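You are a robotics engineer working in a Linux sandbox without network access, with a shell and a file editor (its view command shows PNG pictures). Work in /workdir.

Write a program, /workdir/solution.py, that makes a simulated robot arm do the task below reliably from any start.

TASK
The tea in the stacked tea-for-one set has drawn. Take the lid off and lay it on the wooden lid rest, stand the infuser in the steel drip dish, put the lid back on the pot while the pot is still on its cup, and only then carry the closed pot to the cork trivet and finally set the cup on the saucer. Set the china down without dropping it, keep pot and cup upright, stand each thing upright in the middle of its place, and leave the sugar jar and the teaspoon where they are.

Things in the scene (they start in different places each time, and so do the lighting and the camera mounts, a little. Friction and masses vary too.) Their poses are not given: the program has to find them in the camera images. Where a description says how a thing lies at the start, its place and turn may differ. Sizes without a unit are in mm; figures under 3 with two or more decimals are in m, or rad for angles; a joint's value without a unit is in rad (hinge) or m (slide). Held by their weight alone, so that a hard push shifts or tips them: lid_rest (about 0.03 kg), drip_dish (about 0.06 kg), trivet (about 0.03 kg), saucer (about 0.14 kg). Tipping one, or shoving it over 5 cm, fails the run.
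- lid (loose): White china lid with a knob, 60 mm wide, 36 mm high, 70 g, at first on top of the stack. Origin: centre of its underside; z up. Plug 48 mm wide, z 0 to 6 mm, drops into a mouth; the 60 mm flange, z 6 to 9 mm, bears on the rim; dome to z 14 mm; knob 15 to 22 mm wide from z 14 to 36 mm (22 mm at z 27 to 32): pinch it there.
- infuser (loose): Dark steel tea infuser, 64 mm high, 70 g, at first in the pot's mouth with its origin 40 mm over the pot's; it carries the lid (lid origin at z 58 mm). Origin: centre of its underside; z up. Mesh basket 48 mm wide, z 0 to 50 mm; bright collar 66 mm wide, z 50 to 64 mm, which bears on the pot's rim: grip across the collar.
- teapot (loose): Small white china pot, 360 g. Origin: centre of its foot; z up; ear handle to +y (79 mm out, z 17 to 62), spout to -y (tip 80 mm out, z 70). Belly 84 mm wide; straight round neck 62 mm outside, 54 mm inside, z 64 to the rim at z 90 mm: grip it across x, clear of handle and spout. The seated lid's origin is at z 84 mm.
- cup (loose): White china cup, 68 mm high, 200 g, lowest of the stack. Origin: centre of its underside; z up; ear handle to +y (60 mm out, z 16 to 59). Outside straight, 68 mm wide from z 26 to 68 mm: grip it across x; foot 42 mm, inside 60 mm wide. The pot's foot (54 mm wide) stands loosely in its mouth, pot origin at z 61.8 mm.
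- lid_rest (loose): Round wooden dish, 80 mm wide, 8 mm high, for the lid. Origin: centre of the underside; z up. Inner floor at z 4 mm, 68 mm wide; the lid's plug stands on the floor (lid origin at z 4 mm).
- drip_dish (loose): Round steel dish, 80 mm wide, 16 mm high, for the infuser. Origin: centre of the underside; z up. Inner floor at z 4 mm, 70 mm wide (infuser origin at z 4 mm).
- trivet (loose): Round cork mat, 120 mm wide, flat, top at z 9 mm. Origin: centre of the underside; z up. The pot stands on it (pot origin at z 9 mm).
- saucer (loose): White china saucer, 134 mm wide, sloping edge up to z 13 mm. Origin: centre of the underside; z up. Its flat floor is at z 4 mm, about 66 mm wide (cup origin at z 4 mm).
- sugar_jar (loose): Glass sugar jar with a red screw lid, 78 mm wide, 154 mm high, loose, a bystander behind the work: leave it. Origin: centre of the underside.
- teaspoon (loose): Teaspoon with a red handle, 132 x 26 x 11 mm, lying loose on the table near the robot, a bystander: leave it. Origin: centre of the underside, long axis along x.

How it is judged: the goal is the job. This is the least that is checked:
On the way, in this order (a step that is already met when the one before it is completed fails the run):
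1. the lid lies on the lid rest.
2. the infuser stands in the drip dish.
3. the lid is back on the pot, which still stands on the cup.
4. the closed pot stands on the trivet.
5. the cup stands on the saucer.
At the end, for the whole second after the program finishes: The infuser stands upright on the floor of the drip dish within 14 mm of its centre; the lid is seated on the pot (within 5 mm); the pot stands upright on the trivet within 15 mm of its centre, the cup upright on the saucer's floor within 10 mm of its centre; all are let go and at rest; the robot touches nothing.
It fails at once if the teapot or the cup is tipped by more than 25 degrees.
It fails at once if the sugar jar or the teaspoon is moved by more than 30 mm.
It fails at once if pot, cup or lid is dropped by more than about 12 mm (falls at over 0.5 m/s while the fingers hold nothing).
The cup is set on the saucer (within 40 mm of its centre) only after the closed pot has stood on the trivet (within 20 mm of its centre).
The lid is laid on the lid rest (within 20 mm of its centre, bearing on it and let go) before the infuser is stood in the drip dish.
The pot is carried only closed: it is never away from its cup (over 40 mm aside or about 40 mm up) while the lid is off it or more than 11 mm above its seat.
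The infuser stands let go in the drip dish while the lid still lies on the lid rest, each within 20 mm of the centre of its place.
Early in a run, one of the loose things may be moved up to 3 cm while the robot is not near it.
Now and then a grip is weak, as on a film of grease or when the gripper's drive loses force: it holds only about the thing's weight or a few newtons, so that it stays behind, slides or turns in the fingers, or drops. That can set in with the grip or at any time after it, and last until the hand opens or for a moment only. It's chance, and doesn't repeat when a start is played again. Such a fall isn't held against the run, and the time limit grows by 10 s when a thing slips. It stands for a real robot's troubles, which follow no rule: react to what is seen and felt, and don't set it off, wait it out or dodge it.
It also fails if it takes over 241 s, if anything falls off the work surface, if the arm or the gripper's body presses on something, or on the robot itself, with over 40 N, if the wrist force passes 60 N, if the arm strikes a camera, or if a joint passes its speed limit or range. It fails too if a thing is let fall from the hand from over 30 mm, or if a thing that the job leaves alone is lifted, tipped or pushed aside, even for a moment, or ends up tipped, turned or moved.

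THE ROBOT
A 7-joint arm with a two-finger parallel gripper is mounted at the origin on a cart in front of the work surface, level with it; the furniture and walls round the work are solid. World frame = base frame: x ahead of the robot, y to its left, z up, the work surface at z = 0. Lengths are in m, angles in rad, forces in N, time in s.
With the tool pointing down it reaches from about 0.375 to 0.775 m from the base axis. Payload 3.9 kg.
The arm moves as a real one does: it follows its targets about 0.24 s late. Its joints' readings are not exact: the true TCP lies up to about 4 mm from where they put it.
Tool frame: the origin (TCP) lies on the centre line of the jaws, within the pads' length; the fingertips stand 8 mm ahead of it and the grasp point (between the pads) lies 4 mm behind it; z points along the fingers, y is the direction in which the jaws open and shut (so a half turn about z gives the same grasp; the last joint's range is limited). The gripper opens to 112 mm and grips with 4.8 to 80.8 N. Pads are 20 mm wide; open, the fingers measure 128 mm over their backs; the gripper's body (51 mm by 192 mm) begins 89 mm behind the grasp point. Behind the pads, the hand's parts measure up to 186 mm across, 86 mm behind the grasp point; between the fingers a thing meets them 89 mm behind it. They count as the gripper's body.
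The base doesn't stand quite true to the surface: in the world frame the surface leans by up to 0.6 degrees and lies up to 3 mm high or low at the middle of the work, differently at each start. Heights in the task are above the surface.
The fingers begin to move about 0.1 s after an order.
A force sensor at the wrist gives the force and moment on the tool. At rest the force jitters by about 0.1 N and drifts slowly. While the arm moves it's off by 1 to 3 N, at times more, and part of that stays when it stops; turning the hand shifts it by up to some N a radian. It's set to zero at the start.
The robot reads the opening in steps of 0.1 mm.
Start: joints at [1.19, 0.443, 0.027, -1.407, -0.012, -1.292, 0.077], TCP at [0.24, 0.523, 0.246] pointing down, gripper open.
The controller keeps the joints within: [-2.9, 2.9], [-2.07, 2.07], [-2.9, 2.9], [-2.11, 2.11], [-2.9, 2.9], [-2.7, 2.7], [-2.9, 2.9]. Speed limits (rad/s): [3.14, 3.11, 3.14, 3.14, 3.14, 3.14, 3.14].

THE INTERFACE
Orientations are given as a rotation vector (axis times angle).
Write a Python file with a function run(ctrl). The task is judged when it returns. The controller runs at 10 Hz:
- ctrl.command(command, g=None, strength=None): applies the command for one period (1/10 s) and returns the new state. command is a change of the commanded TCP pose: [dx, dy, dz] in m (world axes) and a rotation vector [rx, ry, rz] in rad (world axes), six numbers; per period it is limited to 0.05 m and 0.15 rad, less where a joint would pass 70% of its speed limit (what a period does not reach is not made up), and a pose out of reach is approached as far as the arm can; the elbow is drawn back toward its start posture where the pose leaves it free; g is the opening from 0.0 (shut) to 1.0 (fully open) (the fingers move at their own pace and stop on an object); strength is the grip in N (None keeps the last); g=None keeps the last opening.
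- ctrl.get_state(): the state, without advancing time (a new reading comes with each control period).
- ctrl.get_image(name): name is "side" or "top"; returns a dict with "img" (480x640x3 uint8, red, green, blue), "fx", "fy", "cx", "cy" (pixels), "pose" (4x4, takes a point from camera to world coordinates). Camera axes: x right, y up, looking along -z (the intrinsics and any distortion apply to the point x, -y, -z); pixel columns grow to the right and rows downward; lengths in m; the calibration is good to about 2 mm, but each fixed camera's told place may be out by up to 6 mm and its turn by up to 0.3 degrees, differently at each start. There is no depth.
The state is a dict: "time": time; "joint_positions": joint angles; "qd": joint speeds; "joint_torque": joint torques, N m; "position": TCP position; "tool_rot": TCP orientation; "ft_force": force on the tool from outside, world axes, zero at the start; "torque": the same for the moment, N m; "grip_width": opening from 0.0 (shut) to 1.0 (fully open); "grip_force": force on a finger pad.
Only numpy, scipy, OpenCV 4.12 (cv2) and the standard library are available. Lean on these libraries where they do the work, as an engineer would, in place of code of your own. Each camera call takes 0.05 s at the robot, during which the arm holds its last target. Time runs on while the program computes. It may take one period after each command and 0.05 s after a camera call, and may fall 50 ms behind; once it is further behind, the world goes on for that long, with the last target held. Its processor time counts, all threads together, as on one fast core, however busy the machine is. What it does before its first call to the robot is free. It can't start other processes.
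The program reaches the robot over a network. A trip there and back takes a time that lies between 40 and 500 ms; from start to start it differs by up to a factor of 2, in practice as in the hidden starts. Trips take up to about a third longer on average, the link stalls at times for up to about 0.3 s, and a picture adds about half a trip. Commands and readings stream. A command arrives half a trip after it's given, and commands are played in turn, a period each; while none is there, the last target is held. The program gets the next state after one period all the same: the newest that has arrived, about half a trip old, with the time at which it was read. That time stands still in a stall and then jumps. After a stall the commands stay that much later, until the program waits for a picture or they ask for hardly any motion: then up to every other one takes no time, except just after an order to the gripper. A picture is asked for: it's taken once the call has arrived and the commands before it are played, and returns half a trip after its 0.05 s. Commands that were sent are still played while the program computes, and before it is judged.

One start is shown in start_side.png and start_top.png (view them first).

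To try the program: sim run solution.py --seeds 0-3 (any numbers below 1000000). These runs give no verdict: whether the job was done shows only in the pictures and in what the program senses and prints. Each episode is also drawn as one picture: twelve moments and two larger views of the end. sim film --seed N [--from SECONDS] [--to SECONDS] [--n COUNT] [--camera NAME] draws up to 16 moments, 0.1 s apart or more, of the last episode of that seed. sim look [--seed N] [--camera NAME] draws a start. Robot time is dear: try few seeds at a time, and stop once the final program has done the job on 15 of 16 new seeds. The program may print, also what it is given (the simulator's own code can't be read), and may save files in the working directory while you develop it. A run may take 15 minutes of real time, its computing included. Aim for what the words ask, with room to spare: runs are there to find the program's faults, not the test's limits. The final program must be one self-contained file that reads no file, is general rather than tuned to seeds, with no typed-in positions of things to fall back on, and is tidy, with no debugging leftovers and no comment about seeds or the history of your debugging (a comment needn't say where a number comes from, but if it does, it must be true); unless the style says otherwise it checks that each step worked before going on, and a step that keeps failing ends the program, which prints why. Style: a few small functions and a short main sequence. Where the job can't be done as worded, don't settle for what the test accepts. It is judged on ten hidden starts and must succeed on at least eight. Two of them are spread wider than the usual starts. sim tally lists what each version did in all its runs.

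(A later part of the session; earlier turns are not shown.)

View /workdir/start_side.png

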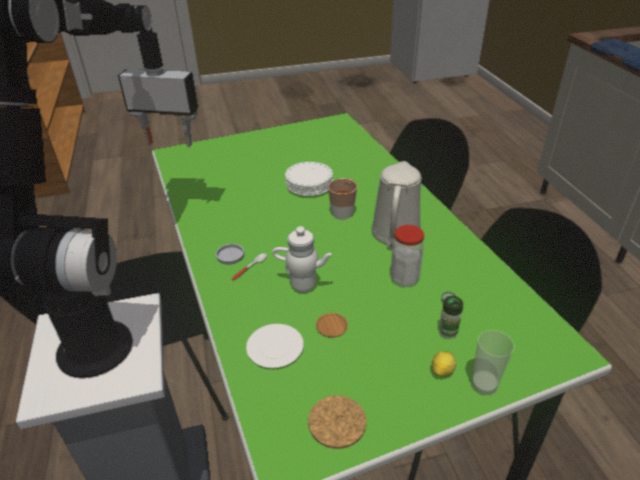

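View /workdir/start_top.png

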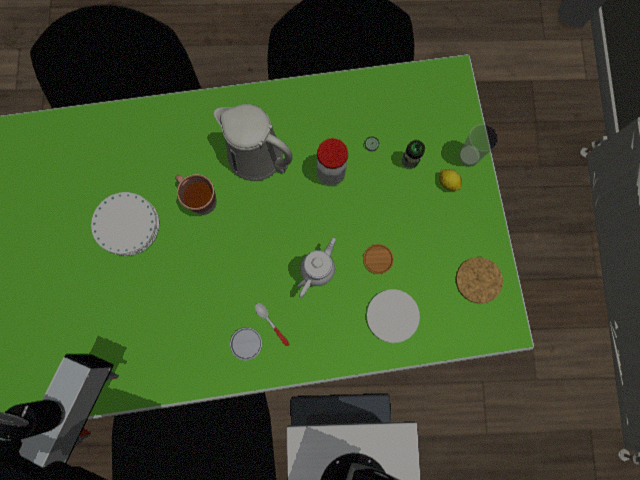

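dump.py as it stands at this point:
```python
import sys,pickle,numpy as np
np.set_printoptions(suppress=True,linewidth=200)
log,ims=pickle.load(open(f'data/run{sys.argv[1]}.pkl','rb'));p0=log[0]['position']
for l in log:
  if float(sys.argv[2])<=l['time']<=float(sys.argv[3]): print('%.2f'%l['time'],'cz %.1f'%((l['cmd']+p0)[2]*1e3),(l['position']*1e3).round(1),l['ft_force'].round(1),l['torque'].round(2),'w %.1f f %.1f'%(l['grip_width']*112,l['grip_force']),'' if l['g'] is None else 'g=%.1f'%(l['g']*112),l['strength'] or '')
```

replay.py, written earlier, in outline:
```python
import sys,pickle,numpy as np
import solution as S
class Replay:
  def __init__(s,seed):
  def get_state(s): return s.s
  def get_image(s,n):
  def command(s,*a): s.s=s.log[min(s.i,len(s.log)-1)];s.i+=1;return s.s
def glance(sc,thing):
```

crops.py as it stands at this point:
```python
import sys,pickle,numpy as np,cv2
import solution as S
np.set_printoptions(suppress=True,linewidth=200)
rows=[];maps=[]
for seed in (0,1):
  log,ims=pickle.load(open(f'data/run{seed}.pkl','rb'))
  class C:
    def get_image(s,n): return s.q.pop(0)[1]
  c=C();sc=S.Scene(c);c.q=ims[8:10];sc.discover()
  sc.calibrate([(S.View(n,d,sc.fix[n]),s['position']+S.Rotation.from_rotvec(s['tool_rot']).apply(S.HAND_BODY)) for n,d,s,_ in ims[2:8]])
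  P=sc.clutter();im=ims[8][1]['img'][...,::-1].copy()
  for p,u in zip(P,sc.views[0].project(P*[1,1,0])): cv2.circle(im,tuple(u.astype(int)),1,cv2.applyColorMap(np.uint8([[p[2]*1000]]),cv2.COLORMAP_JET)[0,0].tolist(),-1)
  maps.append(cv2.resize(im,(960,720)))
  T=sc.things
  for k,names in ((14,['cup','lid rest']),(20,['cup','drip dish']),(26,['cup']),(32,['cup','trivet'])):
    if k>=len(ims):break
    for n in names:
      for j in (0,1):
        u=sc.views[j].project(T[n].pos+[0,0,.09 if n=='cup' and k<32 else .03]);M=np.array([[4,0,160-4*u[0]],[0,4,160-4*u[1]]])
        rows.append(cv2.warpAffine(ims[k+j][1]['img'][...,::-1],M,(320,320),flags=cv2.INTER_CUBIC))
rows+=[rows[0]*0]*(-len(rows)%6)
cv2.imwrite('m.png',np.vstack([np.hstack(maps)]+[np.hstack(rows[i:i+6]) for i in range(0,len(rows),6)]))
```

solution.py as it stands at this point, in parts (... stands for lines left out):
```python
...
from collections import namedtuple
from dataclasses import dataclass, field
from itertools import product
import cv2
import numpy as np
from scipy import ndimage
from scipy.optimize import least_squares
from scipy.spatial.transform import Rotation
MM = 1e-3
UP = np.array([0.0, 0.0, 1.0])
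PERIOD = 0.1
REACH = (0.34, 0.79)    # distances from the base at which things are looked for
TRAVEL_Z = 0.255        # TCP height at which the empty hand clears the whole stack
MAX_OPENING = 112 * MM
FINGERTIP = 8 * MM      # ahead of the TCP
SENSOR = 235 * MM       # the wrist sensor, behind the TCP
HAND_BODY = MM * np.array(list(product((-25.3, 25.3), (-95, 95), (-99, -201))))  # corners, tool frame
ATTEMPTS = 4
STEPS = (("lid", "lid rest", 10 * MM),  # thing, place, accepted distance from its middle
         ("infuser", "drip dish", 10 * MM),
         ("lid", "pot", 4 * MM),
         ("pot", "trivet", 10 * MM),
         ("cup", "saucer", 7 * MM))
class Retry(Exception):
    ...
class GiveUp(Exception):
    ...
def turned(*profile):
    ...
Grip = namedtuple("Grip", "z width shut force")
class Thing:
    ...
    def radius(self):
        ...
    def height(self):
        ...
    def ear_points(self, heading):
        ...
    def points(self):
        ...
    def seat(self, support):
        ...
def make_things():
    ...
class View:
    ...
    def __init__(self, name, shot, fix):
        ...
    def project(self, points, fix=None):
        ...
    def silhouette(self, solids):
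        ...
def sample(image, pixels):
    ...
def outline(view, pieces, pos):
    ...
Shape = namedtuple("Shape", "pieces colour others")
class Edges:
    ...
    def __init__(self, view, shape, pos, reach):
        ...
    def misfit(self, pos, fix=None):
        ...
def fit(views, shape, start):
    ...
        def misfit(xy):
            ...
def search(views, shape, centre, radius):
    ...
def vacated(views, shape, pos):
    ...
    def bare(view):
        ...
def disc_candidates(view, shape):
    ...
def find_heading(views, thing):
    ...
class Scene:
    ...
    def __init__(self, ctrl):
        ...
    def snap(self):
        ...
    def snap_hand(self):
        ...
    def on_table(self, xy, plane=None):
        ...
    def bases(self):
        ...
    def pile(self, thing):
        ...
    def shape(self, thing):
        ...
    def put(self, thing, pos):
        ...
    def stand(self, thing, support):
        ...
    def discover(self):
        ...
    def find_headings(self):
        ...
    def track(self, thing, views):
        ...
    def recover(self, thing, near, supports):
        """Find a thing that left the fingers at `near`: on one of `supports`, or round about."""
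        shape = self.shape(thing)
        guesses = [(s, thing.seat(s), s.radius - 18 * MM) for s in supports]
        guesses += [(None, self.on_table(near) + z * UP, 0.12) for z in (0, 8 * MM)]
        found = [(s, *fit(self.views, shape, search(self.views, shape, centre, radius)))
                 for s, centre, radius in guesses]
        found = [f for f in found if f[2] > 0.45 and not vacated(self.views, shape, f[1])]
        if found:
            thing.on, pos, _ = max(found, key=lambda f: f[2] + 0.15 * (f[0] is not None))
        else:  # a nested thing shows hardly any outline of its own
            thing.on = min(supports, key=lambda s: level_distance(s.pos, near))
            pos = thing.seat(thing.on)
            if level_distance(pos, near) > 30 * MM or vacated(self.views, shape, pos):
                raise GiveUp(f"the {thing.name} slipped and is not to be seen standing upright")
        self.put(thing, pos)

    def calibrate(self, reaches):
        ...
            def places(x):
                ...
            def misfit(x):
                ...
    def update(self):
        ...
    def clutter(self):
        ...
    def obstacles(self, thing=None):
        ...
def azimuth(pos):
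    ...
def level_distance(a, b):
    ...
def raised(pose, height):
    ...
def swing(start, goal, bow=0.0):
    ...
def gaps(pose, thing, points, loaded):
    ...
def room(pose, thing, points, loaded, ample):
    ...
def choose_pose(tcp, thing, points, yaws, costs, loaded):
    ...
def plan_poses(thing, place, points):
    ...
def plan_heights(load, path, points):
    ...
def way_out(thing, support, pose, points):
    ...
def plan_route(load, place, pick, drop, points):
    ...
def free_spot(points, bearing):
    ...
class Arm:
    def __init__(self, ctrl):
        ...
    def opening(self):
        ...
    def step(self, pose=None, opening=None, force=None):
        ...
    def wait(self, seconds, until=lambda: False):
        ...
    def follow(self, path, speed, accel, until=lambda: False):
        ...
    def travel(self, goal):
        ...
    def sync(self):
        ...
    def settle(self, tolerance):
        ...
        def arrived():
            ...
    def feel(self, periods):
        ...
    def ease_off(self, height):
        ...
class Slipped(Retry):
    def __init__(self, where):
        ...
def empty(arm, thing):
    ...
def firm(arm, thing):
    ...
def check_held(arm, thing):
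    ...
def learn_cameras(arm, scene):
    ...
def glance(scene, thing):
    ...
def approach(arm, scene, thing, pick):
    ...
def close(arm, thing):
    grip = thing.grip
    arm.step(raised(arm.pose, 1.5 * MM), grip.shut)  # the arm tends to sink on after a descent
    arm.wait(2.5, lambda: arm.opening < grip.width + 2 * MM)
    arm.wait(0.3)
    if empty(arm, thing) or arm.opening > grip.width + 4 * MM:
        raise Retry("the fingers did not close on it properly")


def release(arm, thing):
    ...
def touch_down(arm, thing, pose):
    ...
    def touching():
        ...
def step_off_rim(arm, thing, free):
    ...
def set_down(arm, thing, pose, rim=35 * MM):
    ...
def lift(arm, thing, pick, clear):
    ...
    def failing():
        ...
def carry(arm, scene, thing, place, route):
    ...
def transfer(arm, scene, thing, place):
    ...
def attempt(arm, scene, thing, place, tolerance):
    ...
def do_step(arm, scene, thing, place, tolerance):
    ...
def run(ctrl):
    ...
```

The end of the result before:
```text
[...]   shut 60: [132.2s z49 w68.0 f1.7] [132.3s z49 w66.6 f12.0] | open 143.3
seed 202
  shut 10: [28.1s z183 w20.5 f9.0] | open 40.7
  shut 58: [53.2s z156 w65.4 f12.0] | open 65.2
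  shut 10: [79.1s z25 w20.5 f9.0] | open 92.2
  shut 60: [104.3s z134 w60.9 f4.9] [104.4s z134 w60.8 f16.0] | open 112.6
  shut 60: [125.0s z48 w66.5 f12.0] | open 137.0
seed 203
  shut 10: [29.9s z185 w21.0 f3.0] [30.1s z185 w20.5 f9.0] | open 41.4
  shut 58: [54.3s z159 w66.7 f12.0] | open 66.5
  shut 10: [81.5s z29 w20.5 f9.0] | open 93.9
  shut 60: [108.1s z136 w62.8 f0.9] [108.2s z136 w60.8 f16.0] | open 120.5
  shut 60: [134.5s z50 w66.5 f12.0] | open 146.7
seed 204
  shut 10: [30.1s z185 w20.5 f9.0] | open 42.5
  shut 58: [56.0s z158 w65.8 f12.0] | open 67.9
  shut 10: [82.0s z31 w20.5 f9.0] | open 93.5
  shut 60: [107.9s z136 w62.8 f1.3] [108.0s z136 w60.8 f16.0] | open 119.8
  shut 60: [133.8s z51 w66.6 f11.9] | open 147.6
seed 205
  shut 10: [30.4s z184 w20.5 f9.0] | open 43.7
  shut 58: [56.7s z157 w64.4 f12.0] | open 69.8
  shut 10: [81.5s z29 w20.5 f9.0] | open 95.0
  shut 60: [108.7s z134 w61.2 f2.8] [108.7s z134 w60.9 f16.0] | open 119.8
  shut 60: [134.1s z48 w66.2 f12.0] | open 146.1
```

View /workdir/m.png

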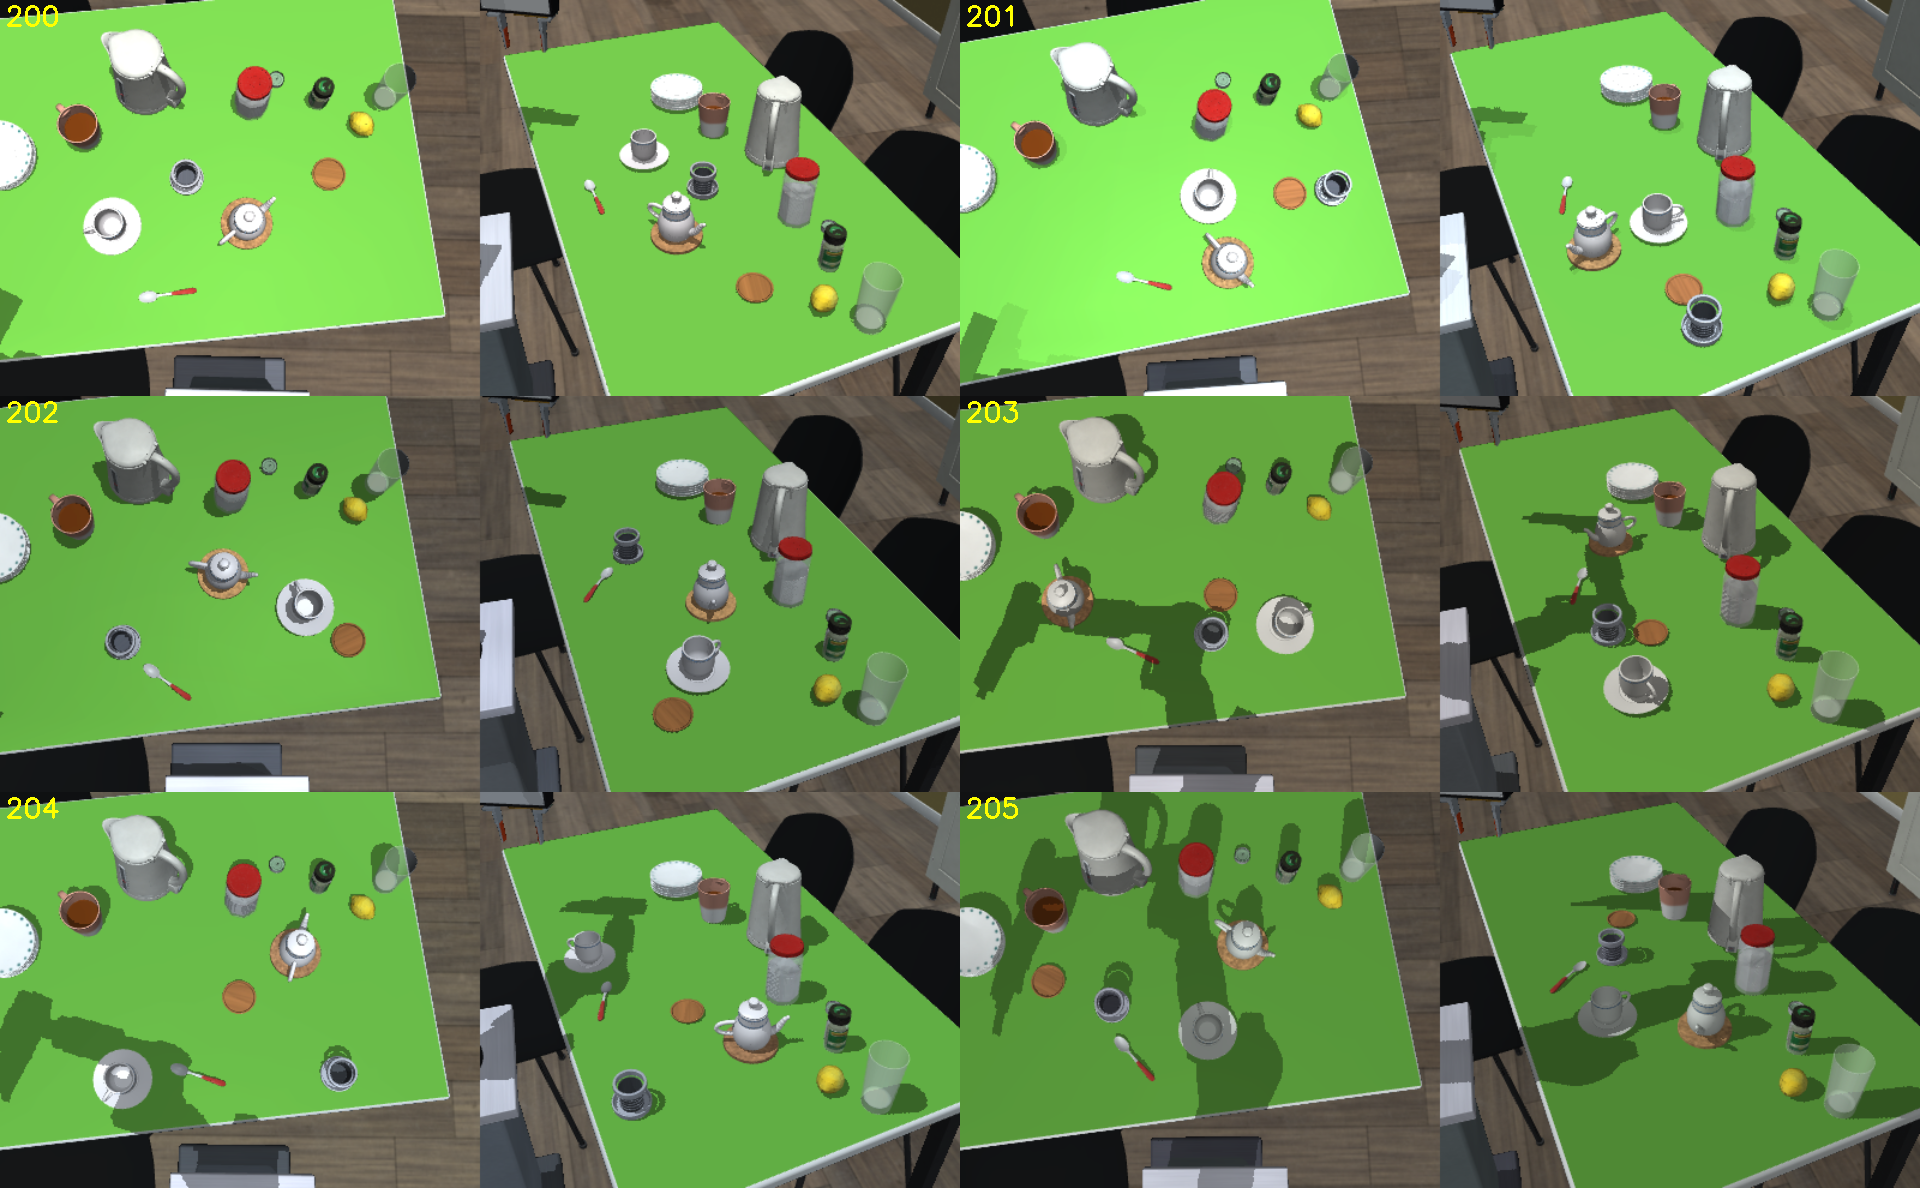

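```bash
cd /workdir; python3 dump.py 200 168.6 171.2| cut -c1-100; echo; python3 dump.py 202 111.4 113.4| cut -c1-100;echo;  python3 dump.py 201 142.2 144| cut -c1-100; cat > t7.py <<'E'
from replay import *
import cv2
out=[];rc=S.Scene.recover;ft=S.fit
def recover(sc,thing,near,sup):
  def fit(*a):
    r=ft(*a);print('  fit',r[0]*1e3,r[1]);return r
  S.fit=fit;rc(sc,thing,near,sup);S.fit=ft;print(near*1e3,thing.pos*1e3,thing.on.name,thing.on.pos*1e3)
  for v in sc.views:
    u=v.project(thing.pos);M=np.array([[8,0,320-8*u[0]],[0,8,320-8*u[1]]]);im=cv2.warpAffine(v.rgb[...,::-1],M,(640,640),flags=cv2.INTER_CUBIC)
    for q in v.project(S.outline(v,thing.pieces,thing.pos)[0]): cv2.circle(im,tuple(np.round(M@np.r_[q,1]).astype(int)),1,(255,0,255),-1)
    out.append(im)
  cv2.imwrite('m.png',np.hstack(out));sys.exit()
S.Scene.recover=recover;S.run(Replay(200))
E
python3 t7.py
```

View /workdir/m.png

```text
168.62 cz 89.2 [519.9 -17.5  96.8] [-0.2 -0.2 -4.7] [ 0.01  0.01 -0.  ] w 60.7 f 16.0  
168.72 cz 88.4 [519.6 -17.4  95.6] [-0.2 -0.2 -4.8] [-0. -0.  0.] w 60.7 f 16.0  
168.82 cz 88.0 [519.4 -17.5  94.3] [-0.1  0.  -4.9] [ 0.   -0.01 -0.01] w 60.7 f 16.0  
168.86 cz 87.8 [519.3 -17.5  93.8] [ 0.   0.  -4.9] [ 0.   -0.01 -0.  ] w 60.7 f 16.0  
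168.95 cz 87.6 [519.2 -17.5  92.6] [-0.3  0.  -5. ] [ 0.   -0.01 -0.01] w 60.7 f 16.0  
169.10 cz 87.4 [519.1 -17.4  90.9] [-0.4  0.1 -5.2] [-0.   -0.02 -0.01] w 60.7 f 16.0  
169.20 cz 87.2 [519.1 -17.5  89.9] [-0.2 -0.1 -5. ] [ 0.   -0.01  0.  ] w 60.7 f 16.0  
169.29 cz 87.0 [519.  -17.5  89.2] [-0.3 -0.1 -5. ] [ 0.   -0.01  0.  ] w 60.7 f 16.0  
169.41 cz 86.8 [519.1 -17.5  88.6] [-0.5 -0.1 -5.1] [-0.   -0.01 -0.01] w 60.7 f 16.0  
169.50 cz 86.6 [519.1 -17.5  88.4] [-0.3 -0.1 -5. ] [ 0.   -0.01 -0.01] w 60.7 f 16.0  
169.61 cz 86.4 [519.1 -17.4  88.1] [-0.3  0.  -5. ] [ 0.01 -0.01 -0.01] w 60.7 f 16.0  
169.72 cz 86.2 [519.1 -17.5  87.8] [-0.5  0.2 -3.4] [ 0.05  0.03 -0.01] w 60.7 f 16.0  
169.82 cz 87.2 [519.  -17.5  87.8] [-1.   0.4 -1.2] [0.1  0.11 0.01] w 60.7 f 16.0  
169.89 cz 87.2 [519.1 -17.4  87.8] [-1.3  0.6  1.3] [0.16 0.18 0.  ] w 60.7 f 16.0  
169.97 cz 87.2 [519.  -17.5  87.8] [-1.9  0.9  4.3] [0.23 0.3  0.  ] w 60.7 f 16.0  
170.09 cz 87.2 [519.  -17.5  87.7] [-2.6  1.2  8.1] [0.31 0.43 0.  ] w 60.7 f 16.0  
170.09 cz 87.2 [519.  -17.5  87.7] [-2.6  1.2  8.1] [0.31 0.43 0.  ] w 60.7 f 16.0  
170.32 cz 87.2 [519.  -17.5  87.7] [-1.9  1.1  6.7] [0.3  0.25 0.  ] w 60.7 f 16.0 g=90.0 
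170.40 cz 87.2 [519.  -17.4  87.8] [-1.5  1.   5.2] [0.27 0.15 0.01] w 60.7 f 16.0  
170.52 cz 87.2 [518.9 -17.4  87.8] [-1.   0.9  3.8] [0.24 0.04 0.01] w 60.7 f 16.0  
170.60 cz 87.2 [518.9 -17.4  87.8] [-0.7  1.   2.7] [ 0.23 -0.04  0.01] w 60.7 f 16.0  
170.71 cz 87.2 [518.8 -17.6  87.5] [0.1 0.1 0.3] [ 0.   -0.04 -0.02] w 64.2 f 0.0  
170.81 cz 87.2 [518.6 -17.8  87. ] [-0.3  0.2 -0.1] [ 0.   -0.01 -0.01] w 75.3 f 0.0  
170.88 cz 92.8 [518.5 -17.8  86.9] [-0.3  0.2 -0.2] [ 0.   -0.01 -0.01] w 83.5 f 0.0  
171.01 cz 103.9 [518.5 -17.5  86.9] [-0.3  0.  -0.2] [-0.01 -0.01 -0.  ] w 89.6 f 0.0  
171.12 cz 120.7 [518.4 -17.5  86.9] [-0.3  0.1 -0.2] [-0.   -0.02 -0.  ] w 90.0 f 0.0  
171.20 cz 143.0 [518.4 -17.5  87. ] [-0.3  0.1 -0.2] [ 0.   -0.01 -0.01] w 90.0 f 0.0  

111.41 cz 86.6 [606.7  27.9  94.4] [-0.1  0.3 -4.5] [0.01 0.01 0.01] w 60.7 f 16.0  
111.50 cz 85.8 [606.4  27.8  92.5] [-0.   0.4 -4.9] [0.01 0.   0.01] w 60.7 f 16.0  
111.58 cz 85.4 [606.3  27.8  91.1] [-0.   0.  -4.5] [0.02 0.   0.  ] w 60.7 f 16.0  
111.68 cz 85.2 [606.2  27.8  89.6] [-0.1  0.  -4.5] [ 0.  0. -0.] w 60.7 f 16.0  
111.82 cz 85.0 [606.2  27.8  88. ] [-0.2  0.4 -4.7] [ 0.   -0.    0.01] w 60.7 f 16.0  
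111.90 cz 84.8 [606.1  27.8  87.2] [ 0.   0.2 -4.7] [ 0.02 -0.01  0.  ] w 60.7 f 16.0  
112.03 cz 84.6 [606.3  28.   87.1] [-1.2  0.7  2.1] [ 0.12  0.5  -0.02] w 60.7 f 16.0  
112.09 cz 86.2 [606.3  27.9  87.1] [-1.4  1.1  2.8] [ 0.22  0.57 -0.03] w 60.7 f 16.0  
112.22 cz 86.2 [606.3  28.   87.1] [-2.5  1.9 10. ] [ 0.36  0.96 -0.04] w 60.7 f 16.0  
112.27 cz 86.2 [606.3  28.   87. ] [-2.7  1.9 10.8] [ 0.38  1.   -0.04] w 60.7 f 16.0  
112.39 cz 86.2 [606.3  28.   87. ] [-3.3  2.  12.9] [ 0.42  1.19 -0.05] w 60.7 f 16.0  
112.53 cz 86.2 [606.3  28.   87. ] [-4.2  2.  14.7] [ 0.45  1.46 -0.05] w 60.7 f 16.0  
112.62 cz 86.2 [606.3  28.   87. ] [-4.9  2.1 16.1] [ 0.46  1.66 -0.05] w 60.7 f 16.0 g=90.0 
112.72 cz 86.2 [606.4  28.   87. ] [-5.4  2.2 16.9] [ 0.47  1.73 -0.04] w 60.7 f 16.0  
112.80 cz 86.2 [606.4  28.   87. ] [-5.8  2.2 17.6] [ 0.49  1.88 -0.04] w 60.7 f 16.0  
112.88 cz 86.2 [606.5  28.   86.9] [-2.7  1.3  4.8] [0.19 0.59 0.01] w 60.9 f 2.1  
113.01 cz 86.2 [606.6  27.6  86.6] [-0.2  0.2 -0.3] [-0.01  0.02  0.  ] w 72.3 f 0.0  
113.11 cz 86.2 [606.5  27.6  86.5] [ 0.1  0.3 -0.1] [-0. -0. -0.] w 84.5 f 0.0  
113.17 cz 91.8 [606.5  27.6  86.4] [-0.1  0.1 -0.1] [-0.   -0.01  0.01] w 88.4 f 0.0  
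113.32 cz 103.0 [606.4  27.8  86.3] [-0.1  0.3  0. ] [-0. -0.  0.] w 90.0 f 0.0  
113.38 cz 119.8 [606.4  27.8  86.3] [-0.1  0.3  0. ] [ 0.01 -0.01  0.01] w 90.0 f 0.0  

142.32 cz 54.1 [582.  -23.5  56. ] [ 0.   0.3 -2. ] [-0.01  0.    0.01] w 66.2 f 12.0  
142.39 cz 53.9 [582.  -23.6  55.8] [-0.1  0.2 -1.9] [-0.   -0.01  0.  ] w 66.2 f 12.0  
142.47 cz 53.7 [582.1 -23.6  55.6] [-0.2  0.2 -1.8] [-0. -0.  0.] w 66.2 f 12.0  
142.62 cz 53.5 [582.  -23.6  55.2] [-0.1  0.1 -2. ] [-0.   -0.01 -0.  ] w 66.2 f 12.0  
142.72 cz 53.3 [582.  -23.6  55. ] [-0.2  0.3 -0.6] [0.03 0.04 0.  ] w 66.2 f 12.0  
142.83 cz 54.1 [582.1 -23.6  55. ] [-1.1  0.5  2.2] [0.1  0.18 0.01] w 66.2 f 12.0  
142.92 cz 54.1 [582.  -23.6  55. ] [-1.6  0.8  5.1] [0.17 0.33 0.01] w 66.2 f 12.0  
143.02 cz 54.1 [582.  -23.6  54.9] [-2.5  1.1  8.6] [0.25 0.5  0.02] w 66.2 f 12.0  
143.08 cz 54.1 [582.  -23.6  54.9] [-2.9  1.2 10.5] [0.3  0.61 0.02] w 66.2 f 12.0  
143.22 cz 54.1 [582.1 -23.6  54.8] [-3.3  1.2 12.9] [0.31 0.7  0.02] w 66.2 f 12.0  
143.32 cz 54.1 [582.2 -23.6  54.8] [-4.4  1.5 15. ] [0.37 0.94 0.02] w 66.2 f 12.0 g=96.0 
143.42 cz 54.1 [582.2 -23.7  54.8] [-4.   1.9 15. ] [0.42 0.81 0.03] w 66.2 f 12.0  
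143.53 cz 54.1 [582.2 -23.7  54.8] [-5.1  1.9 17.8] [0.44 1.09 0.03] w 66.2 f 12.0  
143.58 cz 54.1 [582.3 -23.7  54.8] [-5.7  2.  19. ] [0.47 1.22 0.03] w 66.2 f 12.0  
143.73 cz 54.1 [582.  -23.6  54.1] [-0.2  0.5 -0.4] [-0.01  0.02 -0.  ] w 76.8 f 0.0  
143.82 cz 54.1 [581.9 -23.6  54. ] [0.1 0.4 0. ] [-0.01 -0.01  0.  ] w 86.8 f 0.0  
143.93 cz 59.8 [581.9 -23.6  54. ] [0.  0.4 0.2] [-0.01 -0.01  0.  ] w 95.0 f 0.0  
  fit [ 510.  -238.5  157.4] 0.45614035087719296
  fit [ 619.7 -219.3    3.4] 0.0
  fit [ 543.  -194.4   -2.4] 0.33962264150943394
  fit [ 541.8 -192.6    5.6] 0.37037037037037035
[ 525.6 -239.9  217.5] [ 510.  -238.5  157.4] infuser [ 525.6 -239.8   99.4]
[ WARN:0@2.856] global loadsave.cpp:1063 imwrite_ Unsupported depth image for selected encoder is fallbacked to CV_8U.
```

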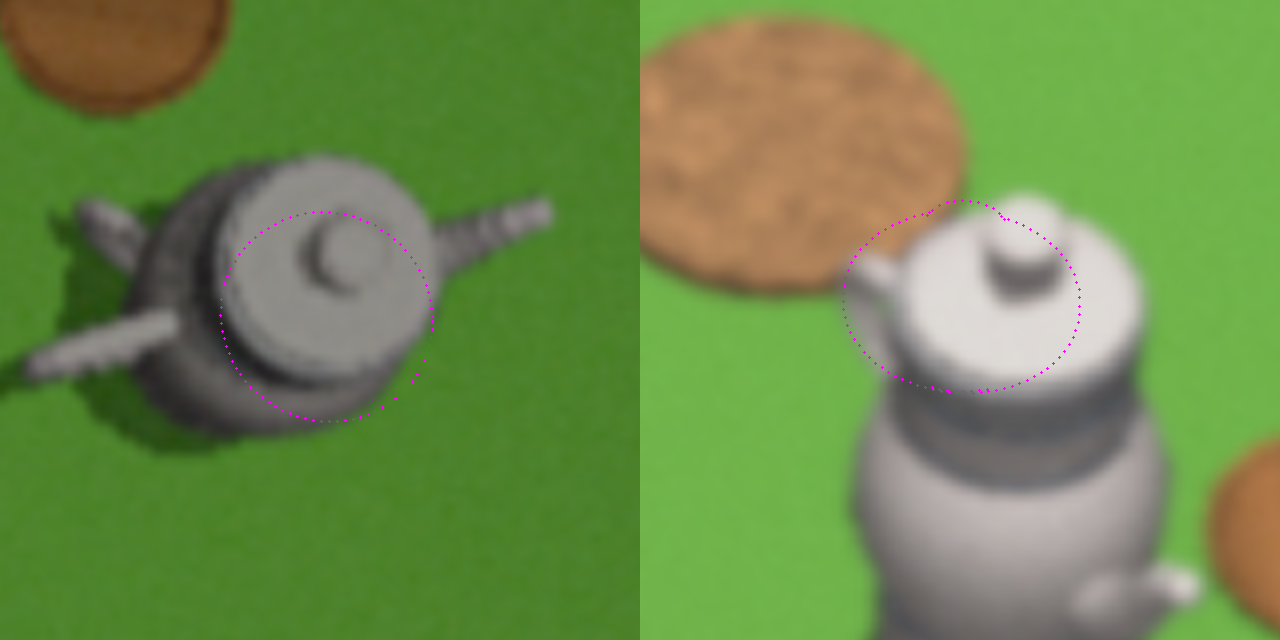

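```bash
cd /workdir; python3 - <<'E'
t=open('solution.py').read()
def rep(a,b):
    global t
    assert t.count(a)==1,a
    t=t.replace(a,b)
rep('''        found = [(s, *fit(self.views, shape, search(self.views, shape, centre, radius)))
                 for s, centre, radius in guesses]
        found = [f for f in found if f[2] > 0.45 and not vacated(self.views, shape, f[1])]
        if found:
            thing.on, pos, _ = max(found, key=lambda f: f[2] + 0.15 * (f[0] is not None))
''','''        found = []
        for support, centre, radius in guesses:
            pos, share = fit(self.views, shape, search(self.views, shape, centre, radius))
            _, from_above = fit(self.views[:1], shape, pos)
            if (share > 0.6 or from_above > 0.75) and not vacated(self.views, shape, pos):
                found.append((share + (0.15 if support else 0), support, pos))
        if found:
            _, thing.on, pos = max(found, key=lambda f: f[0])
''')
rep("if empty(arm, thing) or arm.opening > grip.width + 4 * MM:","if empty(arm, thing) or abs(arm.opening - grip.width) > 4 * MM:")
open('solution.py','w').write(t)
E
cat > t8.py <<'E'
import pickle,solution as S
from solution import *
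np.set_printoptions(suppress=True,precision=1,linewidth=200)
out=[]
for seed,oc in {3:'drdddrsd',5:'dddsdd',7:'sddddsd',8:'ds',9:'dddsdd',103:'dddsdd',200:'s'}.items():
  log,ims=pickle.load(open(f'data/run{seed}.pkl','rb'))
  class C:
    k=0
    def get_image(s,n): s.k+=1;return ims[s.k-1][1]
    def get_state(s): return ims[s.k-1][2]
  c=C();sc=Scene(c);sc.discover()
  for _ in range(3):sc.snap_hand()
  sc.calibrate([8,5,3]);sc.views=sc.snap();sc.update();st=0
  for o in oc:
    i0=ims[c.k][3]
    while azimuth(ims[c.k+1][2]['position'])<1.05: sc.snap_hand()
    th,pl=(sc.things[n] for n in STEPS[st][:2]);i1=ims[c.k][3];sc.views=sc.snap()
    if o=='d':sc.stand(th,pl);st+=1
    if o=='s':
      near=next(l['position'] for l in log[i0:i1] if l['grip_width']*.112<th.grip.shut+.0003);sh=[]
      def f2(*a):
        r=fit(*a);sh.append(round(float(r[1]),2));return r
      S.fit=f2
      try: sc.recover(th,near,[s for s in (th.on,pl) if s]);print(seed,th.name,sh,th.on and th.on.name,(th.pos-near)[:2]*1e3)
      except GiveUp as e: print(seed,sh,e)
      S.fit=fit
    sc.update()
    if o=='s':
      for v in sc.views:
        u=v.project(th.pos+.03*UP);M=np.array([[4,0,160-4*u[0]],[0,4,160-4*u[1]]]);im=cv2.warpAffine(v.rgb[...,::-1].astype(np.uint8),M,(320,320))
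        for q in v.project(outline(v,sc.shape(th).pieces,th.pos)[0]): cv2.circle(im,tuple(np.round(M@np.r_[q,1]).astype(int)),1,(255,0,255),-1)
        out.append(im)
cv2.imwrite('m.png',np.vstack([np.hstack(out[i:i+4]) for i in range(0,16,4)]))
E
python3 t8.py; sed -n '/^# -* planning/,$p' solution.py; python3 -m pyflakes solution.py; awk 'length>120' solution.py
```

View /workdir/m.png

```text
3 cup [0.25, 0.3, 0.83, 0.78, 0.58, 0.79] None [-0.5 -1. ]
5 pot [0.84, 0.85, 0.02, 0.0, 0.33, 0.17, 0.41, 0.19] cup [-2.7 -0.6]
7 lid [0.47, 0.35, 0.0, 0.0, 0.99, 1.0, 0.57, 1.0] None [24.7 87.5]
7 cup [0.31, 0.3, 0.8, 0.96, 0.77, 0.96] None [-14.2 -69.3]
8 [0.25, 0.09, 0.4, 0.0, 0.42, 0.71, 0.4, 0.73] the infuser slipped and is not to be seen standing upright
9 pot [0.09, 0.08, 0.8, 0.88, 0.61, 0.89, 0.82, 0.88] trivet [ 27.3 -12. ]
103 pot [0.91, 0.86, 0.03, 0.0, 0.35, 0.07, 0.38, 0.07] cup [-1.7 -0.3]
200 lid [0.46, 0.25, 0.0, 0.0, 0.34, 0.34, 0.35, 0.37] infuser [0.1 0.1]
# ---------------------------------------------------------------- planning
# A pose is (x, y, z, yaw): the tool points down and its x axis, across the jaws, heads along yaw.

def azimuth(pos):
    return np.arctan2(pos[1], pos[0])


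def level_distance(a, b):
    return np.linalg.norm(np.asarray(a)[..., :2] - b[:2], axis=-1)


def raised(pose, height):
    return pose + [0, 0, height, 0]


def swing(start, goal, bow=0.0):
    """Poses from start to goal along an arc round the robot's base, bowed outward by `bow`."""
    ends = [[np.hypot(*pose[:2]), azimuth(pose), pose[2], pose[3]] for pose in (start, goal)]
    r, a, z, yaw = np.linspace(*ends, 60).T
    r = np.clip(r + bow * np.sin(np.linspace(0, np.pi, 60)), np.minimum(r, 0.43), np.maximum(r, 0.68))
    return np.c_[r * np.cos(a), r * np.sin(a), z, yaw]


def gaps(pose, thing, points, loaded):
    """For each part of hand and load: its underside over the TCP, its level distance to points."""
    dx, dy = (points[:, :2] - pose[:2]).T
    c, s = np.cos(pose[3]), np.sin(pose[3])
    local = np.abs(np.c_[c * dx + s * dy, c * dy - s * dx])
    boxes = [(90 * MM, 26 * MM, 96 * MM), (-FINGERTIP, 12 * MM, thing.grip.width / 2 + 28 * MM)]
    if loaded and thing.ears:
        boxes.append((14 * MM - thing.grip.z, (np.abs(thing.ears)[:, 0].max() + 4) * MM, 15 * MM))
    parts = [(z, np.linalg.norm(np.maximum(local - half, 0), axis=1)) for z, *half in boxes]
    if loaded:
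        parts.append((-thing.grip.z, np.hypot(dx, dy) - thing.radius))
    return parts


def room(pose, thing, points, loaded, ample):
    """Level clearance, up to `ample`, of each part of hand and load on a vertical way down to `pose`."""
    return np.array([gap[points[:, 2] > pose[2] + z - 6 * MM].min(initial=ample)
                     for z, gap in gaps(pose, thing, points, loaded)])


def choose_pose(tcp, thing, points, yaws, costs, loaded):
    """The pose at `tcp` whose yaw best trades room round the hand against its cost."""
    rooms = np.array([room(np.r_[tcp, yaw], thing, points, loaded, 40 * MM) for yaw in yaws])
    merit = np.sqrt(rooms.clip(0) / (40 * MM)).sum(1) - costs
    merit[np.abs(yaws - azimuth(tcp)) > 2.1] = -np.inf  # keeps the last joint well within its range
    return np.r_[tcp, yaws[merit.argmax()]]


def plan_poses(thing, place, points):
    """Poses in which to grip the thing and to set it down."""
    turns = np.radians(np.arange(-180, 180, 3))
    tcp = thing.pos + thing.grip.z * UP
    yaws = azimuth(tcp) + turns
    costs = 0.04 * np.abs(turns - 0.7)  # turned so far, the hand shows well in both cameras
    if thing.ears:
        askew = np.abs(np.sin(yaws - thing.heading))
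        costs += np.where(askew < 0.7, 0.4 * askew, np.inf)
    pick = choose_pose(tcp, thing, points, yaws, costs, False)
    tcp = thing.seat(place) + thing.grip.z * UP
    yaws = pick[3] - azimuth(pick) + azimuth(tcp) + turns
    return pick, choose_pose(tcp, thing, points, yaws, 0.06 * np.abs(turns), True)


def plan_heights(load, path, points):
    """The path at heights that keep the load low but clear of obstacles."""
    thing, top = load[0], load[-1]
    lowest = np.array([max(points[gap < 25 * MM, 2].max(initial=0) + 27 * MM - z
                           for z, gap in gaps(pose, thing, points, True)) for pose in path])
    # Should the load fall, the fingertips pass over it.
    lowest = np.maximum(lowest, top.pos[2] + top.height - thing.pos[2] + FINGERTIP + 15 * MM)
    along = np.r_[0, np.cumsum(np.hypot(*np.diff(path[:, :2], axis=0).T))]
    ramped = (lowest - 1.2 * np.abs(along - along[:, None])).max(1)
    path[:, 2] = ndimage.uniform_filter1d(ndimage.maximum_filter1d(ramped, 5), 5, mode="nearest")
    return path


def way_out(thing, support, pose, points):
    """Poses that lead the load from `pose` out from under an overhanging handle or spout, if any."""
    if support and support.grip:  # nested things can only go straight up
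        return []
    steps = [r * np.array([np.cos(a), np.sin(a), 0, 0])
             for r, a in product(np.arange(0, 30, 4) * MM, np.radians(np.arange(0, 360, 20)))]
    over_rim = raised(pose, 20 * MM)
    aside = max(steps, key=lambda s: room(over_rim + s, thing, points, True, 12 * MM).min() - np.linalg.norm(s) / 3)
    if not aside.any():
        return []
    within_rim = aside * min(1, 8 * MM / np.linalg.norm(aside))
    return [raised(pose, 8 * MM), raised(pose, 8 * MM) + within_rim, over_rim + within_rim, over_rim + aside]


def plan_route(load, place, pick, drop, points):
    """The legs, each a list of poses, that take the load from `pick` to just over `drop`."""
    thing = load[0]
    leave, enter = way_out(thing, thing.on, pick, points), way_out(thing, place, drop, points)
    start, goal = ([pick] + leave)[-1], ([drop] + enter)[-1]
    bows = np.array([0, -0.15, 0.15, -0.3, 0.3]) * level_distance(start, goal)
    crossing = min((plan_heights(load, swing(start, goal, bow), points) for bow in bows),
                   key=lambda path: path[:, 2].mean() + np.linalg.norm(np.diff(path[:, :3], axis=0), axis=1).sum() / 2)
    overlap = thing.height - thing.grip.z + FINGERTIP
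    hover = raised(drop, max(overlap - 2 * MM, 14 * MM))  # a load that slides out here hardly falls
    return [[pose] for pose in leave] + [crossing[:1], crossing] + [[pose] for pose in enter[::-1] or [hover]]


def free_spot(points, bearing):
    """A spot within easy reach, close to a bearing and well away from everything tall."""
    tall = points[points[:, 2] > 35 * MM]
    spots = [(abs(a - bearing) + 2 * abs(r - 0.55), r * np.cos(a), r * np.sin(a))
             for r, a in product(np.arange(0.45, 0.64, 0.03), np.arange(-0.7, 0.9, 0.05))]
    return next((spot[1:] for spot in sorted(spots) if level_distance(tall, spot[1:]).min() > 0.15), None)


# ---------------------------------------------------------------- the arm

class Arm:
    def __init__(self, ctrl):
        self.ctrl, self.state = ctrl, ctrl.get_state()
        self.turn = Rotation.from_rotvec(self.state["tool_rot"])
        self.pose = np.r_[self.state["position"], azimuth(self.turn.apply([1, 0, 0]))]  # as commanded
        self.home = self.pose.copy()

    @property
    def opening(self):
        return self.state["grip_width"] * MAX_OPENING

    def step(self, pose=None, opening=None, force=None):
        pose = self.pose if pose is None else pose
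        turn = Rotation.from_euler("xz", [np.pi, pose[3]])
        change = np.r_[pose[:3] - self.pose[:3], (turn * self.turn.inv()).as_rotvec()]
        self.state = self.ctrl.command(change, None if opening is None else opening / MAX_OPENING, force)
        self.pose, self.turn = np.array(pose), turn

    def wait(self, seconds, until=lambda: False):
        """Hold still; returns True if `until` cut the wait short."""
        for _ in range(round(seconds / PERIOD)):
            self.step()
            if until():
                return True
        return False

    def follow(self, path, speed, accel, until=lambda: False):
        """Run smoothly through poses; returns True if `until` cut the motion short."""
        path = np.vstack([self.pose, path])
        weights = [1, 1, 1, speed / 1.2]  # keeps the turning rate under 1.2 rad/s
        along = np.r_[0, np.cumsum(np.linalg.norm(np.diff(path, axis=0) * weights, axis=1))]
        speed = min(speed, np.sqrt(along[-1] * accel) + MM)
        cruise, ramp = (max(int(np.ceil(t / PERIOD)), 1) for t in (along[-1] / speed, speed / accel))
        progress = np.cumsum(np.convolve(np.ones(cruise), np.ones(ramp))) / (cruise * ramp)
        for at in along[-1] * progress:
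            self.step(np.array([np.interp(at, along, axis) for axis in path.T]))
            if until():
                return True
        return False

    def travel(self, goal):
        """Take the empty hand up, over everything and down to `goal`."""
        self.follow([np.r_[self.pose[:2], TRAVEL_Z, self.pose[3]]], 0.3, 0.6)
        self.follow(swing(self.pose, np.r_[goal[:2], TRAVEL_Z, goal[3]]), 0.45, 0.9)
        self.follow([goal], 0.25, 0.5)

    def sync(self):
        """With the arm at rest and free, take its measured pose as the commanded one."""
        self.state = self.ctrl.get_state()
        self.pose[:3], self.turn = self.state["position"], Rotation.from_rotvec(self.state["tool_rot"])

    def settle(self, tolerance):
        """Wait until the tool has come to rest at its target; returns whether it did."""
        trail = [self.state["position"]]

        def arrived():
            trail.append(self.state["position"])
            return np.linalg.norm(trail[-1] - self.pose[:3]) < tolerance and np.ptp(trail[-3:], axis=0).max() < 0.6 * MM

        return self.wait(2.5, arrived)

    def feel(self, periods):
        """Mean force and moment on the tool while holding still."""
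        readings = []
        for _ in range(periods):
            self.step()
            readings.append(np.r_[self.state["ft_force"], self.state["torque"]])
        return np.mean(readings, axis=0)

    def ease_off(self, height):
        """Take back the part of a descent that a contact has blocked."""
        self.step(np.r_[self.pose[:2], self.state["position"][2] + height, self.pose[3]])


# ---------------------------------------------------------------- the job

class Slipped(Retry):
    def __init__(self, where):
        super().__init__("it slipped from the fingers")
        self.where = np.array(where)


def empty(arm, thing):
    return arm.opening < thing.grip.shut + 0.3 * MM


def firm(arm, thing):
    return arm.state["grip_force"] > 0.85 * thing.grip.force


def check_held(arm, thing):
    if empty(arm, thing):
        raise Slipped(arm.state["position"])


def learn_cameras(arm, scene):
    """Show the hand to the cameras over the stack and low on either side, and calibrate them."""
    points = scene.obstacles()
    spots = [np.r_[xy, 70 * MM] for xy in (free_spot(points, 0.55), free_spot(points, -0.4)) if xy]
    for tcp in sorted(spots + [np.r_[scene.things["cup"].pos[:2], TRAVEL_Z]], key=azimuth):
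        arm.travel(np.r_[tcp, azimuth(tcp) + 0.7])
        arm.settle(2 * MM)
        scene.snap_hand()
        arm.sync()
    arm.travel(arm.home)
    scene.calibrate([8, 5, 3])


def glance(scene, thing):
    """Look again, with the hand over it, at a thing or its stack; returns how it has been moved."""
    base = next(t for t in scene.bases() if thing in scene.pile(t))
    before = base.pos
    scene.track(base, scene.snap_hand())
    if level_distance(base.pos, before) < 8 * MM:  # the earlier, unobstructed view is the better one
        scene.put(base, before)
    return base.pos - before


def approach(arm, scene, thing, pick):
    """Bring the open hand over a thing and make sure that the thing is still there."""
    arm.step(opening=thing.grip.width + 32 * MM, force=thing.grip.force)
    top = scene.pile(thing)[-1]
    arm.travel(np.r_[pick[:2], top.pos[2] + top.height + 20 * MM, pick[3]])
    if not arm.settle(2 * MM):
        arm.sync()
        raise Retry("the arm did not get there")
    if glance(scene, thing).any():
        raise Retry("it was moved")


def close(arm, thing):
    grip = thing.grip
    arm.step(raised(arm.pose, 1.5 * MM), grip.shut)  # the arm tends to sink on after a descent
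    arm.wait(2.5, lambda: arm.opening < grip.width + 2 * MM)
    arm.wait(0.3)
    if empty(arm, thing) or abs(arm.opening - grip.width) > 4 * MM:
        raise Retry("the fingers did not close on it properly")


def release(arm, thing):
    arm.step(opening=thing.grip.width + 28 * MM)
    arm.wait(3.0, lambda: arm.opening > thing.grip.width + 12 * MM)


def touch_down(arm, thing, pose):
    """Creep down until the load bears on something; returns force and moment from before it did."""
    free = arm.feel(4)

    def touching():
        check_held(arm, thing)
        return arm.state["ft_force"][2] > free[2] + 1.1

    if arm.pose[2] > pose[2] + 10 * MM and arm.follow([raised(pose, 5 * MM)], 0.012, 0.04, touching):
        arm.wait(1.0)  # the load hangs low in the fingers, which slide down it as the arm runs out
        arm.ease_off(2 * MM)
        arm.settle(MM)
    if not arm.follow([raised(pose, -9 * MM)], 0.002, 0.04, touching):
        raise Retry("it was not felt to touch down")
    arm.ease_off(-0.3 * MM)
    arm.wait(0.4)
    return free


def step_off_rim(arm, thing, free):
    """Press a little to feel on which side the load is caught, then rise and move away from that side."""
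    arm.step(raised(arm.pose, -1.2 * MM))
    arm.wait(1.0)
    fx, fy, _, mx, my, _ = arm.feel(6) - free
    lever = SENSOR + thing.grip.z
    side = np.arctan2(mx - lever * fy, -my - lever * fx)
    lifted = raised(arm.pose, 8 * MM)
    arm.follow([lifted, lifted - 3 * MM * np.array([np.cos(side), np.sin(side), 0, 0])], 0.015, 0.05)
    arm.wait(0.5)
    arm.settle(0.8 * MM)


def set_down(arm, thing, pose, rim=35 * MM):
    """Lower the load by touch; if it lands more than `rim` too high, steer it off what it struck."""
    seated = pose[2] + rim
    for tries_left in reversed(range(ATTEMPTS)):
        free = touch_down(arm, thing, np.r_[arm.pose[:2], pose[2:]])
        if arm.pose[2] < seated:
            return
        seated = max(seated, arm.pose[2] - rim)  # a step down counts too, however low the load hangs
        if tries_left:
            step_off_rim(arm, thing, free)
    raise Retry("it did not drop into its seat")


def lift(arm, thing, pick, clear):
    """Grip a thing and raise it to `clear`; if the grip is felt to weaken, put it back and grip anew."""
    def failing():
        check_held(arm, thing)
        return not firm(arm, thing)

    for _ in range(ATTEMPTS):
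        arm.follow([pick], 0.06, 0.1)
        arm.settle(0.8 * MM)
        close(arm, thing)
        if firm(arm, thing):
            if not arm.follow([clear], 0.1, 0.25, failing):
                arm.wait(1.5, lambda: failing() or arm.state["position"][2] > clear[2] - 3 * MM)
            if firm(arm, thing):
                return
            arm.settle(1.5 * MM)
            set_down(arm, thing, pick)
        print(f"         weak grip on the {thing.name}: gripping anew")
        release(arm, thing)
    raise Retry("the grip stays weak")


def carry(arm, scene, thing, place, route):
    """Take the load to just over its place, following the place if that has been moved."""
    for leg in route:
        speed, accel = (0.22, 0.4) if len(leg) > 1 else (0.12, 0.2)
        arm.follow(leg, speed, accel, lambda: check_held(arm, thing))
        arm.step()
    arm.settle(1.5 * MM)
    check_held(arm, thing)
    shift = np.r_[glance(scene, place), 0]
    if shift.any():
        lifted = raised(arm.pose, 15 * MM)
        arm.follow([lifted, lifted + shift, arm.pose + shift], 0.04, 0.2)
        arm.settle(MM)


def transfer(arm, scene, thing, place):
    """Grip a thing, carry it to its place and lower it until it stands there."""
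    points = scene.obstacles(thing)
    pick, drop = plan_poses(thing, place, points)
    route = plan_route(scene.pile(thing), place, pick, drop, points)
    approach(arm, scene, thing, pick)
    lift(arm, thing, pick, route[0][0])
    carry(arm, scene, thing, place, route[1:])
    thing.heading += drop[3] - pick[3]
    if place.grip:  # the lid's plug has to enter the pot's mouth
        set_down(arm, thing, drop, rim=3 * MM)
    else:
        set_down(arm, thing, drop)


def attempt(arm, scene, thing, place, tolerance):
    """Try one step and look at the result; returns what went wrong, or None."""
    trouble = None
    try:
        transfer(arm, scene, thing, place)
    except Retry as error:
        trouble = error
    if not isinstance(trouble, Slipped) and level_distance(arm.pose, place.pos) < 12 * MM:
        scene.stand(thing, place)
    release(arm, thing)
    arm.travel(arm.home)
    scene.views = scene.snap()
    if isinstance(trouble, Slipped):
        scene.recover(thing, trouble.where, [s for s in (thing.on, place) if s])
    shows = thing in scene.update()
    in_place = (thing.on is place and level_distance(thing.pos, place.pos) < tolerance
                and not any(vacated(scene.views, scene.shape(t), t.pos) for t in scene.pile(thing)))
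    if in_place and (shows or trouble is None):
        return None
    return trouble or "it does not stand in the middle of its place"


def do_step(arm, scene, thing, place, tolerance):
    for _ in range(ATTEMPTS):
        trouble = attempt(arm, scene, thing, place, tolerance)
        print(f"{arm.state['time']:5.1f} s  {thing.name} to {place.name}: {trouble or 'done'}")
        if trouble is None:
            return
    raise GiveUp(f"the {thing.name} did not get to the {place.name} in {ATTEMPTS} attempts: {trouble}")


def run(ctrl):
    scene = Scene(ctrl)
    arm = Arm(ctrl)
    try:
        scene.discover()
        learn_cameras(arm, scene)
        scene.views = scene.snap()
        scene.update()
        for thing, place, tolerance in STEPS:
            do_step(arm, scene, scene.things[thing], scene.things[place], tolerance)
    except GiveUp as reason:
        print("Stopped:", reason)
```

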